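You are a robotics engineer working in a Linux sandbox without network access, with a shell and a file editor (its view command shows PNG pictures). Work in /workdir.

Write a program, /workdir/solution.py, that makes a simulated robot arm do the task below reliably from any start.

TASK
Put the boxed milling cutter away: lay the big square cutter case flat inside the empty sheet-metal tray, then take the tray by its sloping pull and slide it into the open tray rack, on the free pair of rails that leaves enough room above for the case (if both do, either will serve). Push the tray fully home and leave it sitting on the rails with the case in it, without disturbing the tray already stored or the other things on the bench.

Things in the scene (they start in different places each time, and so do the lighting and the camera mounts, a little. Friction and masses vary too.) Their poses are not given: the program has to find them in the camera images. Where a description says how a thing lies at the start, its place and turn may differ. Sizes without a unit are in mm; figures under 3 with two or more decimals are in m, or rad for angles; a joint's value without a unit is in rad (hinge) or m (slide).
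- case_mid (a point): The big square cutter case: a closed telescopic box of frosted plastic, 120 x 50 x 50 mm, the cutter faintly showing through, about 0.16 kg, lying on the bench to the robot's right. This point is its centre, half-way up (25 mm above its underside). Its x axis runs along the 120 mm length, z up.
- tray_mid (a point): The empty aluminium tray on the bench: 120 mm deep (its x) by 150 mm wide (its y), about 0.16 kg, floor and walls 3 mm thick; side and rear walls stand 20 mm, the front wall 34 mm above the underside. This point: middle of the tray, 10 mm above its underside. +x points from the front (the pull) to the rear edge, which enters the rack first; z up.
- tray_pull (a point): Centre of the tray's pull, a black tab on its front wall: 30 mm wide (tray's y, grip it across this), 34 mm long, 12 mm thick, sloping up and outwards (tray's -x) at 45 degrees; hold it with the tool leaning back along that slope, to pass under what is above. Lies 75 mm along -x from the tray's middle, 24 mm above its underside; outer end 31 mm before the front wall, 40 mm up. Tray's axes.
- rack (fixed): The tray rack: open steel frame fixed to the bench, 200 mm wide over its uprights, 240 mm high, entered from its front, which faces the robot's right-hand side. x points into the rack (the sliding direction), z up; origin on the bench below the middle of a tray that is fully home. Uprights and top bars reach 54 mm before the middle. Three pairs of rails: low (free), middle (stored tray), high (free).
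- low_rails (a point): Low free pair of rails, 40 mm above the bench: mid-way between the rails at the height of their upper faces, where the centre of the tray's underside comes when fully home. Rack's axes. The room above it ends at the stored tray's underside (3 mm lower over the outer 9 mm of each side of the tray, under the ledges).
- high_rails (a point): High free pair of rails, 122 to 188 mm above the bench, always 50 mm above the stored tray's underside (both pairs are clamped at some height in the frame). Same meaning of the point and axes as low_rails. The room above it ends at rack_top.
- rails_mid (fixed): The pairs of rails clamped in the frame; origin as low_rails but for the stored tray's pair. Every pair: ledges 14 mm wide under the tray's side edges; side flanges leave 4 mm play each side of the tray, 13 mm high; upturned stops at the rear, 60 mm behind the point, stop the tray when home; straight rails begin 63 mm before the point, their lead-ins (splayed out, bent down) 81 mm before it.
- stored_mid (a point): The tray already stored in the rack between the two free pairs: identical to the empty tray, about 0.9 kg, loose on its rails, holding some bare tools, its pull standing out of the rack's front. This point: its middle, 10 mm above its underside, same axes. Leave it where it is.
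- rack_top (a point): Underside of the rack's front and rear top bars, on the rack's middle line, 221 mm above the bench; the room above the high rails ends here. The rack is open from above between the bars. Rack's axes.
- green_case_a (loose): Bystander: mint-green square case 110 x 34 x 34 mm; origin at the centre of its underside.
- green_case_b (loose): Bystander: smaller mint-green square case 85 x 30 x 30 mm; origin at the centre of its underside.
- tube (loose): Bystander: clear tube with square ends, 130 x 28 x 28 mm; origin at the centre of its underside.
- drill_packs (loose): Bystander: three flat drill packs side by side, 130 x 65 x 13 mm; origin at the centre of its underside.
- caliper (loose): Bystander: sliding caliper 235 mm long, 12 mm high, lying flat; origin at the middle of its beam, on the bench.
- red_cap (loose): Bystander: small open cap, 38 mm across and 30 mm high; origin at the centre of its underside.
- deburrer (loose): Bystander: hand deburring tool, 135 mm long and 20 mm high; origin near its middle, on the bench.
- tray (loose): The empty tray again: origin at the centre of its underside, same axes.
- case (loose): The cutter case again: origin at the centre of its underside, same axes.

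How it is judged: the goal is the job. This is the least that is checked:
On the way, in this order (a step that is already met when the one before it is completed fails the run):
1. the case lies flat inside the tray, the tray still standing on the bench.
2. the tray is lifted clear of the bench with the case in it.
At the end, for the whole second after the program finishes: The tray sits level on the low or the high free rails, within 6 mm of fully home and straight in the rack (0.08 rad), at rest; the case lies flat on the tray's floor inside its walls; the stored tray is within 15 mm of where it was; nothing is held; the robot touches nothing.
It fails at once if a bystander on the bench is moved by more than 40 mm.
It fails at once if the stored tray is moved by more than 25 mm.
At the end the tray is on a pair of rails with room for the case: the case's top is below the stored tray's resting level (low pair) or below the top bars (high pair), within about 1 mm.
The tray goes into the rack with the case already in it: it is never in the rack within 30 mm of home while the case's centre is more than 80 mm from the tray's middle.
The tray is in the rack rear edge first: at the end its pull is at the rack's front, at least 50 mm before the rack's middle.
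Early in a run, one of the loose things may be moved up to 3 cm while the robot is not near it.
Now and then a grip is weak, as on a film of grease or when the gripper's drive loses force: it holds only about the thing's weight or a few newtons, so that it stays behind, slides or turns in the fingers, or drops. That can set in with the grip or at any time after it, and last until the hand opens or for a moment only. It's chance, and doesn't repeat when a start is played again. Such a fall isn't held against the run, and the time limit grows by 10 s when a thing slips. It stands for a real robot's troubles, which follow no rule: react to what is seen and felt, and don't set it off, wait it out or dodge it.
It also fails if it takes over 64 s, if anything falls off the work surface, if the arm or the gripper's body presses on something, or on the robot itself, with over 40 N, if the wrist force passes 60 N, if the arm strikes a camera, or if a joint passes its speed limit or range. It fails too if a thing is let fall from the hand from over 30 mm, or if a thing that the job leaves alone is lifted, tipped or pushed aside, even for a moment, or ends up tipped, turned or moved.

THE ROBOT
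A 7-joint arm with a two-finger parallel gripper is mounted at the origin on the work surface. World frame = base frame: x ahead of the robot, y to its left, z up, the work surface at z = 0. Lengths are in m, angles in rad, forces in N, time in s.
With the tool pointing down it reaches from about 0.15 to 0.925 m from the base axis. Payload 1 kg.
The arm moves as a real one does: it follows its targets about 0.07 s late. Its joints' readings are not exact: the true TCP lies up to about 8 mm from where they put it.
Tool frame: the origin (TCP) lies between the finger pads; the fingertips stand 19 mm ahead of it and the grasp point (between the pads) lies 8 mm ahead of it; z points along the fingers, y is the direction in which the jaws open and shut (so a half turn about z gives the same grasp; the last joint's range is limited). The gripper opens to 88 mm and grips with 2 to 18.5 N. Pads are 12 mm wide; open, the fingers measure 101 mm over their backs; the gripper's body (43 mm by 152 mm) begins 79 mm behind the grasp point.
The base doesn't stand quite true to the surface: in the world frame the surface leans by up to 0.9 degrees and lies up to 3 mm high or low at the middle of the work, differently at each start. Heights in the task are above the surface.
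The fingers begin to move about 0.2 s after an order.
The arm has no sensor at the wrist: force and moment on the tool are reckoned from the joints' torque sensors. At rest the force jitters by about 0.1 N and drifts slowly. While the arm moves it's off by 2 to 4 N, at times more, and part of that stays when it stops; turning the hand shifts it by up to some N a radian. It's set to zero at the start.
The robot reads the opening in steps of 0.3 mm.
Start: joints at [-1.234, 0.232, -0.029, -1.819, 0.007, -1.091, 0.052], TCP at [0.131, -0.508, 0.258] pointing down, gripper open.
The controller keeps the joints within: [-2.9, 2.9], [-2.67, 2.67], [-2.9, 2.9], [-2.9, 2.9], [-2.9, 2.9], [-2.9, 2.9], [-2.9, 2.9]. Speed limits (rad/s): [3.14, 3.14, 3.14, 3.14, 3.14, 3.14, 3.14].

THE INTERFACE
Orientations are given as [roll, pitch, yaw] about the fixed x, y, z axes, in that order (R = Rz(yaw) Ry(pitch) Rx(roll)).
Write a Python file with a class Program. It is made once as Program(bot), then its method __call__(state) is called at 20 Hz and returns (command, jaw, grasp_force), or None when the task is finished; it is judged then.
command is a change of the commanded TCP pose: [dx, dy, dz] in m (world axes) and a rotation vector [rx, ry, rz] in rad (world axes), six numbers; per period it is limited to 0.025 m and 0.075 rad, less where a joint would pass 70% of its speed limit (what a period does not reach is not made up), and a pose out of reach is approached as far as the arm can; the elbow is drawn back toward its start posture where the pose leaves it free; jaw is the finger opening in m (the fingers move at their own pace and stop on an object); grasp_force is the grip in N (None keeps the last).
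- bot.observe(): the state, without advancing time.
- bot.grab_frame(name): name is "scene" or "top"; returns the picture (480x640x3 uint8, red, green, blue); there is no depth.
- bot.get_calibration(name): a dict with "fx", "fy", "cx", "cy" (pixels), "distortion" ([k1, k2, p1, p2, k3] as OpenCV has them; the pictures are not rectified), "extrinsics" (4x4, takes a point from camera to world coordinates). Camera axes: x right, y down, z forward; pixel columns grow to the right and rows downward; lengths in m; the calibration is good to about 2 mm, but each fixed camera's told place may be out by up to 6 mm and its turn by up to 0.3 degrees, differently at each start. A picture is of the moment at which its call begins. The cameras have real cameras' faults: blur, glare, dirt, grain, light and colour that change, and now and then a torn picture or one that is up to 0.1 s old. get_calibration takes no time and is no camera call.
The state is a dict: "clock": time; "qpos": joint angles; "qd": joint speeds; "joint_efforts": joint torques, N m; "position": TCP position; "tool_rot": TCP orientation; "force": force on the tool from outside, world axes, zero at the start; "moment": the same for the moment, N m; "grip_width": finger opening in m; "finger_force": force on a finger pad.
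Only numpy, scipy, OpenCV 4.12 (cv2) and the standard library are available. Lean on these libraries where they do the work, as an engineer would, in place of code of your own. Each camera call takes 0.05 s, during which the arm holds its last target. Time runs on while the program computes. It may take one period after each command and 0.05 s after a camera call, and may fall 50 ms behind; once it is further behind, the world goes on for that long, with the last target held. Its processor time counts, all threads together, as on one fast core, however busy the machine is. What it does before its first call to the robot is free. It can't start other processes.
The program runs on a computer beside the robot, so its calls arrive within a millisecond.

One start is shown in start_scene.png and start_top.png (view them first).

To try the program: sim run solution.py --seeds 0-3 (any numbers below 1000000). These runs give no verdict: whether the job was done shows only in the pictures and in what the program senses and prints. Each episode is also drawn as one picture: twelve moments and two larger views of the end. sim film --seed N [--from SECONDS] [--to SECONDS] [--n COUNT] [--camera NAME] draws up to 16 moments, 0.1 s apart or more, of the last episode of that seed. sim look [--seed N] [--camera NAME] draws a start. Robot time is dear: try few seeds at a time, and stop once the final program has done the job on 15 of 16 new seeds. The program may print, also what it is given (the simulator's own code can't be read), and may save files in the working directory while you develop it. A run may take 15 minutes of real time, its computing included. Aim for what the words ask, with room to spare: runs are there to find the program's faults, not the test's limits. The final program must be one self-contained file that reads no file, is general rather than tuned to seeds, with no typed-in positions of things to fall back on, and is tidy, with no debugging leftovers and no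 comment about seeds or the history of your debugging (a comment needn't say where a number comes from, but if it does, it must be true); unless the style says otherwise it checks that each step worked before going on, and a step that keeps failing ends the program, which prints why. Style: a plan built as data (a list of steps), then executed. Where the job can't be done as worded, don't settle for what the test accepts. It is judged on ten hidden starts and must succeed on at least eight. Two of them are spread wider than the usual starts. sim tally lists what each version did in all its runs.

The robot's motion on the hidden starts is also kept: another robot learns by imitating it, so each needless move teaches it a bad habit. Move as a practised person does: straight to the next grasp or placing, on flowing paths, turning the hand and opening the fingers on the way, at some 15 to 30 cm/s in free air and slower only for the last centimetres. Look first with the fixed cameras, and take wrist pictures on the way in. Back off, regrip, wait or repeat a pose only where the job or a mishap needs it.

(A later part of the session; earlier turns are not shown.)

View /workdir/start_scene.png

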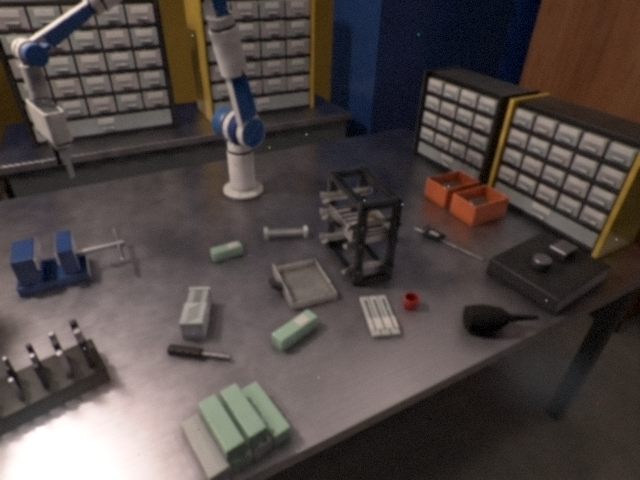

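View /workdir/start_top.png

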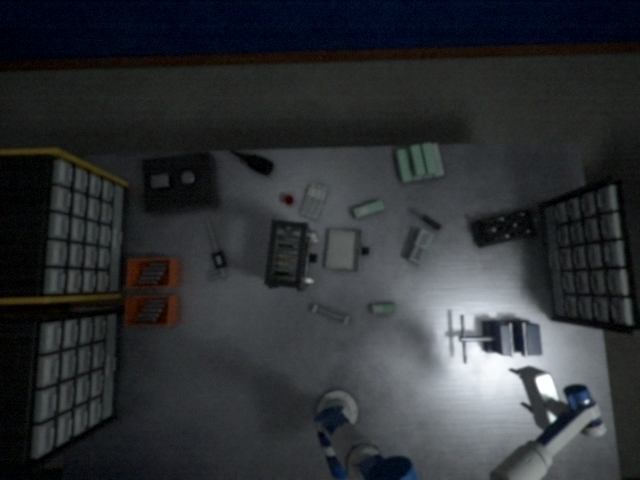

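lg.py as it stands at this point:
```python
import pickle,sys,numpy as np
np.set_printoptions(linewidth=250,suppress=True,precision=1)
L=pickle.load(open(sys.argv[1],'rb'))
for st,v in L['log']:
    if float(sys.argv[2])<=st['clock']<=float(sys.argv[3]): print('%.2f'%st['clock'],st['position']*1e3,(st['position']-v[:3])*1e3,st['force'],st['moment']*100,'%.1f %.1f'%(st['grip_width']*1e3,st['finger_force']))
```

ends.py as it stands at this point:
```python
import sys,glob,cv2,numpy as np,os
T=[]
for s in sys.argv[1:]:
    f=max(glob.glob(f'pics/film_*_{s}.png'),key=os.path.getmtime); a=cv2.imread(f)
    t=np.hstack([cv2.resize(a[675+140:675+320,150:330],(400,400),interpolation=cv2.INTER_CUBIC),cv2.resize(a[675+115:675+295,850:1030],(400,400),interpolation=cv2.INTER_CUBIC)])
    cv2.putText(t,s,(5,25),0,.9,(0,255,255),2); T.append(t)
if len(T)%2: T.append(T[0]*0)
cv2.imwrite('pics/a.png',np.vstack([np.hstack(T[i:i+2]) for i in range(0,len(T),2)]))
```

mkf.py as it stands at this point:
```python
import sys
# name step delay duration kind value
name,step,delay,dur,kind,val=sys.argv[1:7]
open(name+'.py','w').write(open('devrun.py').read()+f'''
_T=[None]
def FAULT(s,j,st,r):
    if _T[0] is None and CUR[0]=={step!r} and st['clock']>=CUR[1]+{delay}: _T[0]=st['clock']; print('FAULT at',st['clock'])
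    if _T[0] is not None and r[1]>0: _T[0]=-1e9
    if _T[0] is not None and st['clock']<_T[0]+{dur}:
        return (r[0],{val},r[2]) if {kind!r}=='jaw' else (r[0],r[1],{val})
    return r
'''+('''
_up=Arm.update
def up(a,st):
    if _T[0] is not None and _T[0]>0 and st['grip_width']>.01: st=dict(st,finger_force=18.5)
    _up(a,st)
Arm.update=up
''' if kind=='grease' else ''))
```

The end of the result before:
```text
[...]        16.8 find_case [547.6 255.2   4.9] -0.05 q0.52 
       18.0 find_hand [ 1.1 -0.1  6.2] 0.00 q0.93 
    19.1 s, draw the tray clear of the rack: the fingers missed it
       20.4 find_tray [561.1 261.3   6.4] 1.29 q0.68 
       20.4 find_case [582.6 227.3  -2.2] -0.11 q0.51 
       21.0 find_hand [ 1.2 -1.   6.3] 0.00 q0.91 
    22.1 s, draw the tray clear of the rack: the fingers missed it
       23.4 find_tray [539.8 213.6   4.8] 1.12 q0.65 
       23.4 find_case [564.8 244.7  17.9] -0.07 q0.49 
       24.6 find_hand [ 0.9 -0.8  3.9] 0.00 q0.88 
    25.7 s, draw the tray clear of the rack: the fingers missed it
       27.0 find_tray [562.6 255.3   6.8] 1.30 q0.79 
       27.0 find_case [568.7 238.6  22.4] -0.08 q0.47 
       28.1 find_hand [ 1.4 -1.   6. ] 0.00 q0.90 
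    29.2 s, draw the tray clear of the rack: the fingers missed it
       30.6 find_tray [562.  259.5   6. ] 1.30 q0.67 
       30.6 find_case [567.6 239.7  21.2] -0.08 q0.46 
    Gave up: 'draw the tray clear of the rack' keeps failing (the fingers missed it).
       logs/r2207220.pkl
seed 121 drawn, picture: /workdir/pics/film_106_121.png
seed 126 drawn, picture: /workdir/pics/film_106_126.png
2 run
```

```bash
cd /workdir && python3 lg.py logs/r2209785.pkl 15.7 16.5; python3 mkf.py fb slide_tray_in 1.25 0.15 jaw 0.04; sed -i 's/^    if _T\[0\] is not None and st/    if _T[0] is not None and .16<st["clock"]-_T[0]<.22: j.held_width=.06\n&/' fb.py;  sim run fb.py --seeds 126,119 | grep -A30 -E "FAULT|^seed.*ran" | grep -v -E "^ +[0-9]\.[0-9] "
```

```text
15.70 [ 609.7 -113.4   26.3] [-0.2 -1.4  0. ] [-0.9 -4.4 -0.1] [ 12.4 -11.6  42.9] 48.1 0.4
15.75 [ 609.8 -113.    26.2] [-0.  -1.  -0.1] [-1.  -4.6  0.2] [ 10.9 -10.8  46. ] 48.1 0.4
15.80 [ 610.  -112.7   26.2] [ 0.1 -0.7 -0.1] [-1.3 -4.6 -0.1] [  9.7 -14.6  46. ] 48.1 0.4
15.85 [ 610.  -112.5   26.1] [ 0.2 -0.5 -0.2] [-0.8 -4.2 -0.9] [  1.2 -13.8  39.9] 44.0 0.3
15.90 [ 610.  -112.3   26.1] [ 0.2 -0.3 -0.2] [-0.8 -4.1 -0.9] [ -0.5 -13.   38.9] 36.5 0.3
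15.95 [ 610.1 -112.2   26.1] [ 0.2 -0.3 -0.2] [-1.  -3.9 -1.4] [  1.  -20.   37.6] 30.0 18.6
16.00 [ 610.1 -112.2   26.1] [ 0.2 -0.2 -0.7] [-0.5 -4.  -1.8] [ -7.2 -24.5  34.5] 30.0 18.6
16.05 [ 610.  -112.1   26.2] [ 0.1 -0.2 -2.4] [-0.4 -3.7 -2.5] [-13.  -25.3  33. ] 30.0 18.6
16.10 [ 609.6 -112.    26.7] [-0.2 -0.1 -4.5] [-0.6 -3.9 -2.6] [ -9.3 -21.3  35.8] 30.0 18.9
16.15 [ 609.2 -112.    28.5] [-0.6 -0.  -6. ] [ 0.4 -3.7 -3.1] [-11.2 -17.4  30.8] 30.0 18.9
16.20 [ 609.  -112.1   31.6] [-0.8 -0.1 -6.9] [ 0.7 -3.5 -3.5] [-15.2 -17.3  26.9] 29.7 18.9
16.25 [ 608.9 -112.1   35.7] [-1.  -0.2 -7.3] [ 1.1 -3.6 -3.5] [-19.  -15.7  25. ] 29.7 18.9
16.30 [ 608.7 -112.2   40.3] [-1.1 -0.2 -7.4] [ 0.2 -3.6 -3.4] [-17.8 -21.8  30.1] 29.4 18.9
16.35 [ 608.6 -112.1   45.4] [-1.3 -0.1 -7.1] [-0.3 -3.1 -2.1] [ -4.4 -16.9  32.6] 18.4 0.0
16.40 [ 609.  -112.4   50.3] [-0.9 -0.4 -2.2] [ 0.3 -2.8 -0.8] [ 0.7 -9.7 26.5] 6.5 0.0
16.45 [ 609.7 -112.9   52.9] [-0.2 -0.9  0.4] [-0.4 -2.8 -1.1] [ -2.  -18.4  29.6] 2.4 0.0
16.50 [ 609.9 -113.    53.4] [ 0.  -1.1  0.9] [-0.5 -3.2 -1.9] [ -1.7 -24.6  34.5] 0.9 0.0
seed 126: ran (22.21 s, 2.36 s of it while the program computed)
  peaks (forces smoothed over 0.04 s; joint_speed as a share of its limit): {'wrist_N': 15.83, 'joint_speed': 0.55}
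  printed:
       11.1 find_hand [2.8 0.3 1.4] 0.00 q0.92 
       11.1 track [0. 0. 0.] 0.00 q1.31 
       11.1 fit_loaded_tray [ 0.4 -0.  -1.1] -0.01 q0.82 pitch -0.000
       11.1 refit [-1.3  2.8 -1.4] -0.00 q0.84 pitch -0.000
       13.1 fit_held_tray [1.  0.  0.2] 0.00 q0.82 pitch 0.005
       14.6 find_hand [3.  1.9 5.7] 0.00 q0.89 
       14.6 fit_held_tray [ 0.5  0.  -0.4] 0.00 q0.82 pitch 0.013
    FAULT at 15.825
    16.1 s, slide the tray home: it slipped out of the fingers
       17.2 find_tray [569.  325.6   8.2] 1.44 q0.96 
       17.2 fit_tray_on_rails [-17.6   0.9   0.3] -0.02 q1.18 pitch -0.000
       17.8 find_hand [1.8 0.3 7. ] 0.00 q0.91 
       17.8 fit_loaded_tray [ 0.2 -0.4  0.3] -0.01 q1.10 pitch -0.000
       19.7 stop at [-3.  -5.1 -0.6] rails 40 q [-0.2  0.6  0.4 -1.9  0.9 -0.7  1. ]
       20.9 fit_tray_on_rails [1.1 0.7 1.3] -0.01 q1.18 pitch -0.000
    Done: the tray is home with the case in it.
       logs/r2213415.pkl
seed 119: ran (23.37 s, 2.38 s of it while the program computed)
  peaks (forces smoothed over 0.04 s; joint_speed as a share of its limit): {'wrist_N': 11.68, 'joint_speed': 0.25}
  printed:
       12.2 find_hand [-4.  10.2 -1.1] 0.00 q0.78 
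       12.2 track [0. 0. 0.] 0.00 q1.08 
       12.2 fit_loaded_tray [-2.   1.  -0.6] 0.01 q0.87 pitch -0.000
       12.2 refit [ 2.7  1.6 -1. ] -0.00 q0.77 pitch -0.000
       14.2 fit_held_tray [ 0.8  0.  -1. ] 0.00 q0.70 pitch -0.006
       16.0 find_hand [-0.4  9.7  0.8] 0.00 q0.76 
       16.0 fit_held_tray [ 1.1 -0.  -0.1] 0.00 q0.78 pitch -0.008
    FAULT at 17.2833
    17.5 s, slide the tray home: it slipped out of the fingers
       18.7 find_tray [542.4 340.4  -3.4] 1.08 q0.53 
       18.7 fit_tray_on_rails [-18.7   0.6   2. ] -0.00 q0.97 pitch -0.000
       19.3 find_hand [-1.   9.5  0.6] 0.00 q0.77 
       19.3 fit_loaded_tray [0.3 0.8 0.5] -0.01 q1.03 pitch -0.000
       20.9 stop at [-1.2 -0.4  2.6] rails 149 q [-0.   0.3  0.1 -2.1  1.2 -0.6  1.2]
       22.1 fit_tray_on_rails [-4.7  1.2  2.2] -0.00 q0.88 pitch -0.000
    Done: the tray is home with the case in it.
       logs/r2214047.pkl
seed 119 drawn, picture: /workdir/pics/film_108_119.png
seed 126 drawn, picture: /workdir/pics/film_108_126.png
2 run
```

```bash
cd /workdir && md5sum solution.py; sim run solution.py --seeds 300-303; sim run solution.py --seeds 304-307; python3 ends.py 300 301 302 303 304 305 306 307
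```

View /workdir/pics/a.png

```text
37a33344e6d5e8e3dcd8095e0588bdfc  solution.py
seed 300: ran (18.72 s, 1.82 s of it while the program computed)
  peaks (forces smoothed over 0.04 s; joint_speed as a share of its limit): {'wrist_N': 11.23, 'joint_speed': 0.37}
  printed:
    Done: the tray is home with the case in it.
seed 301: ran (19.62 s, 1.97 s of it while the program computed)
  peaks (forces smoothed over 0.04 s; joint_speed as a share of its limit): {'wrist_N': 14.23, 'joint_speed': 0.26}
  printed:
    Done: the tray is home with the case in it.
seed 302: ran (18.71 s, 1.91 s of it while the program computed)
  peaks (forces smoothed over 0.04 s; joint_speed as a share of its limit): {'wrist_N': 12.41, 'joint_speed': 0.27}
  printed:
    Done: the tray is home with the case in it.
seed 303: ran (18.59 s, 1.89 s of it while the program computed)
  peaks (forces smoothed over 0.04 s; joint_speed as a share of its limit): {'wrist_N': 18.63, 'joint_speed': 0.44}
  printed:
    Done: the tray is home with the case in it.
seed 300 drawn, picture: /workdir/pics/film_112_300.png
seed 301 drawn, picture: /workdir/pics/film_112_301.png
seed 302 drawn, picture: /workdir/pics/film_112_302.png
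seed 303 drawn, picture: /workdir/pics/film_112_303.png
4 run
seed 304: ran (18.33 s, 1.93 s of it while the program computed)
  peaks (forces smoothed over 0.04 s; joint_speed as a share of its limit): {'wrist_N': 22.09, 'joint_speed': 0.33}
  printed:
    Done: the tray is home with the case in it.
seed 305: ran (19.3 s, 1.85 s of it while the program computed)
  peaks (forces smoothed over 0.04 s; joint_speed as a share of its limit): {'wrist_N': 11.01, 'joint_speed': 0.45}
  printed:
    Done: the tray is home with the case in it.
seed 306: ran (19.67 s, 2.12 s of it while the program computed)
  peaks (forces smoothed over 0.04 s; joint_speed as a share of its limit): {'wrist_N': 11.49, 'joint_speed': 0.29}
  printed:
    Done: the tray is home with the case in it.
seed 307: ran (18.51 s, 1.86 s of it while the program computed)
  peaks (forces smoothed over 0.04 s; joint_speed as a share of its limit): {'wrist_N': 8.08, 'joint_speed': 0.2}
  printed:
    Done: the tray is home with the case in it.
seed 304 drawn, picture: /workdir/pics/film_116_304.png
seed 305 drawn, picture: /workdir/pics/film_116_305.png
seed 306 drawn, picture: /workdir/pics/film_116_306.png
seed 307 drawn, picture: /workdir/pics/film_116_307.png
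4 run
```

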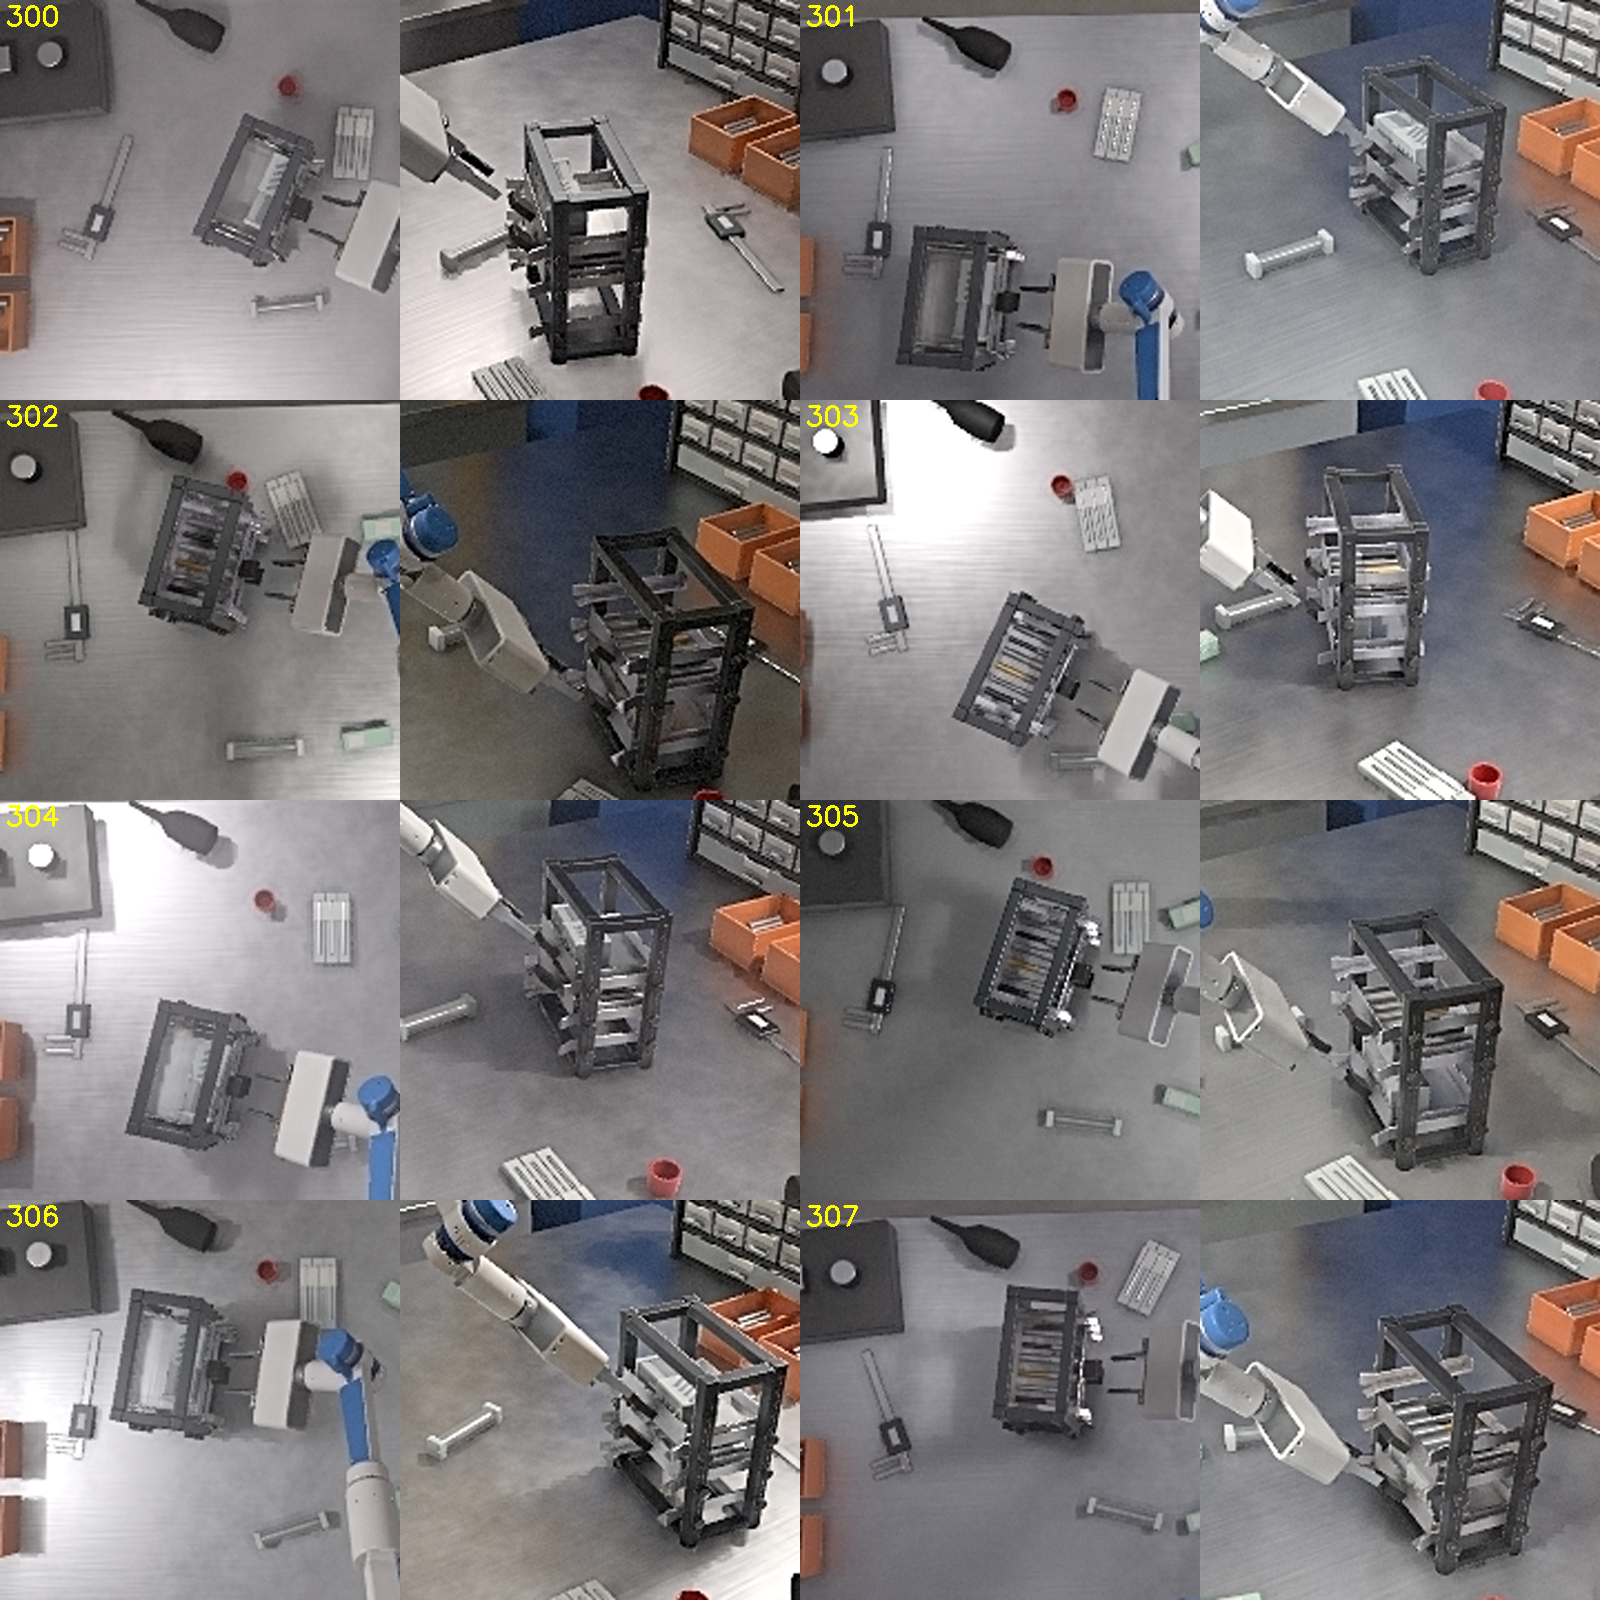

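```bash
cd /workdir && sim run solution.py --seeds 308-311; sim run solution.py --seeds 312-315; python3 ends.py 308 309 310 311 312 313 314 315
```

View /workdir/pics/a.png

```text
seed 308: ran (18.99 s, 1.94 s of it while the program computed)
  peaks (forces smoothed over 0.04 s; joint_speed as a share of its limit): {'wrist_N': 12.29, 'joint_speed': 0.31}
  printed:
    Done: the tray is home with the case in it.
seed 309: ran (19.5 s, 1.85 s of it while the program computed)
  peaks (forces smoothed over 0.04 s; joint_speed as a share of its limit): {'wrist_N': 15.32, 'joint_speed': 0.25}
  printed:
    Done: the tray is home with the case in it.
seed 310: ran (19.36 s, 1.96 s of it while the program computed)
  peaks (forces smoothed over 0.04 s; joint_speed as a share of its limit): {'wrist_N': 10.24, 'joint_speed': 0.2}
  printed:
    Done: the tray is home with the case in it.
seed 311: ran (22.61 s, 2.26 s of it while the program computed)
  peaks (forces smoothed over 0.04 s; joint_speed as a share of its limit): {'wrist_N': 33.5, 'joint_speed': 0.23}
  printed:
    4.7 s, grip the case: the hand ran into something
    4.9 s, look again: the hand ran into something
    10.8 s, lay the case in the tray: the hand ran into something
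    11.0 s, look again: the hand ran into something
    14.3 s, lay the case in the tray: the case caught on the tray's wall
    17.7 s, lay the case in the tray: the case caught on the tray's wall
    21.1 s, lay the case in the tray: the hand ran into something
    21.3 s, look again: the hand ran into something
    Gave up: 'lay the case in the tray' keeps failing (the hand ran into something).
seed 308 drawn, picture: /workdir/pics/film_120_308.png
seed 309 drawn, picture: /workdir/pics/film_120_309.png
seed 310 drawn, picture: /workdir/pics/film_120_310.png
seed 311 drawn, picture: /workdir/pics/film_120_311.png
4 run
seed 312: ran (19.49 s, 1.74 s of it while the program computed)
  peaks (forces smoothed over 0.04 s; joint_speed as a share of its limit): {'wrist_N': 12.52, 'joint_speed': 0.32}
  printed:
    Done: the tray is home with the case in it.
seed 313: ran (18.38 s, 1.73 s of it while the program computed)
  peaks (forces smoothed over 0.04 s; joint_speed as a share of its limit): {'wrist_N': 11.23, 'joint_speed': 0.42}
  printed:
    Done: the tray is home with the case in it.
seed 314: ran (23.2 s, 2.2 s of it while the program computed)
  peaks (forces smoothed over 0.04 s; joint_speed as a share of its limit): {'wrist_N': 9.49, 'joint_speed': 0.19}
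  printed:
    12.6 s, lift the tray: the grip went weak
    Done: the tray is home with the case in it.
seed 315: ran (19.35 s, 1.85 s of it while the program computed)
  peaks (forces smoothed over 0.04 s; joint_speed as a share of its limit): {'wrist_N': 15.03, 'joint_speed': 0.35}
  printed:
    Done: the tray is home with the case in it.
seed 312 drawn, picture: /workdir/pics/film_124_312.png
seed 313 drawn, picture: /workdir/pics/film_124_313.png
seed 314 drawn, picture: /workdir/pics/film_124_314.png
seed 315 drawn, picture: /workdir/pics/film_124_315.png
4 run
```

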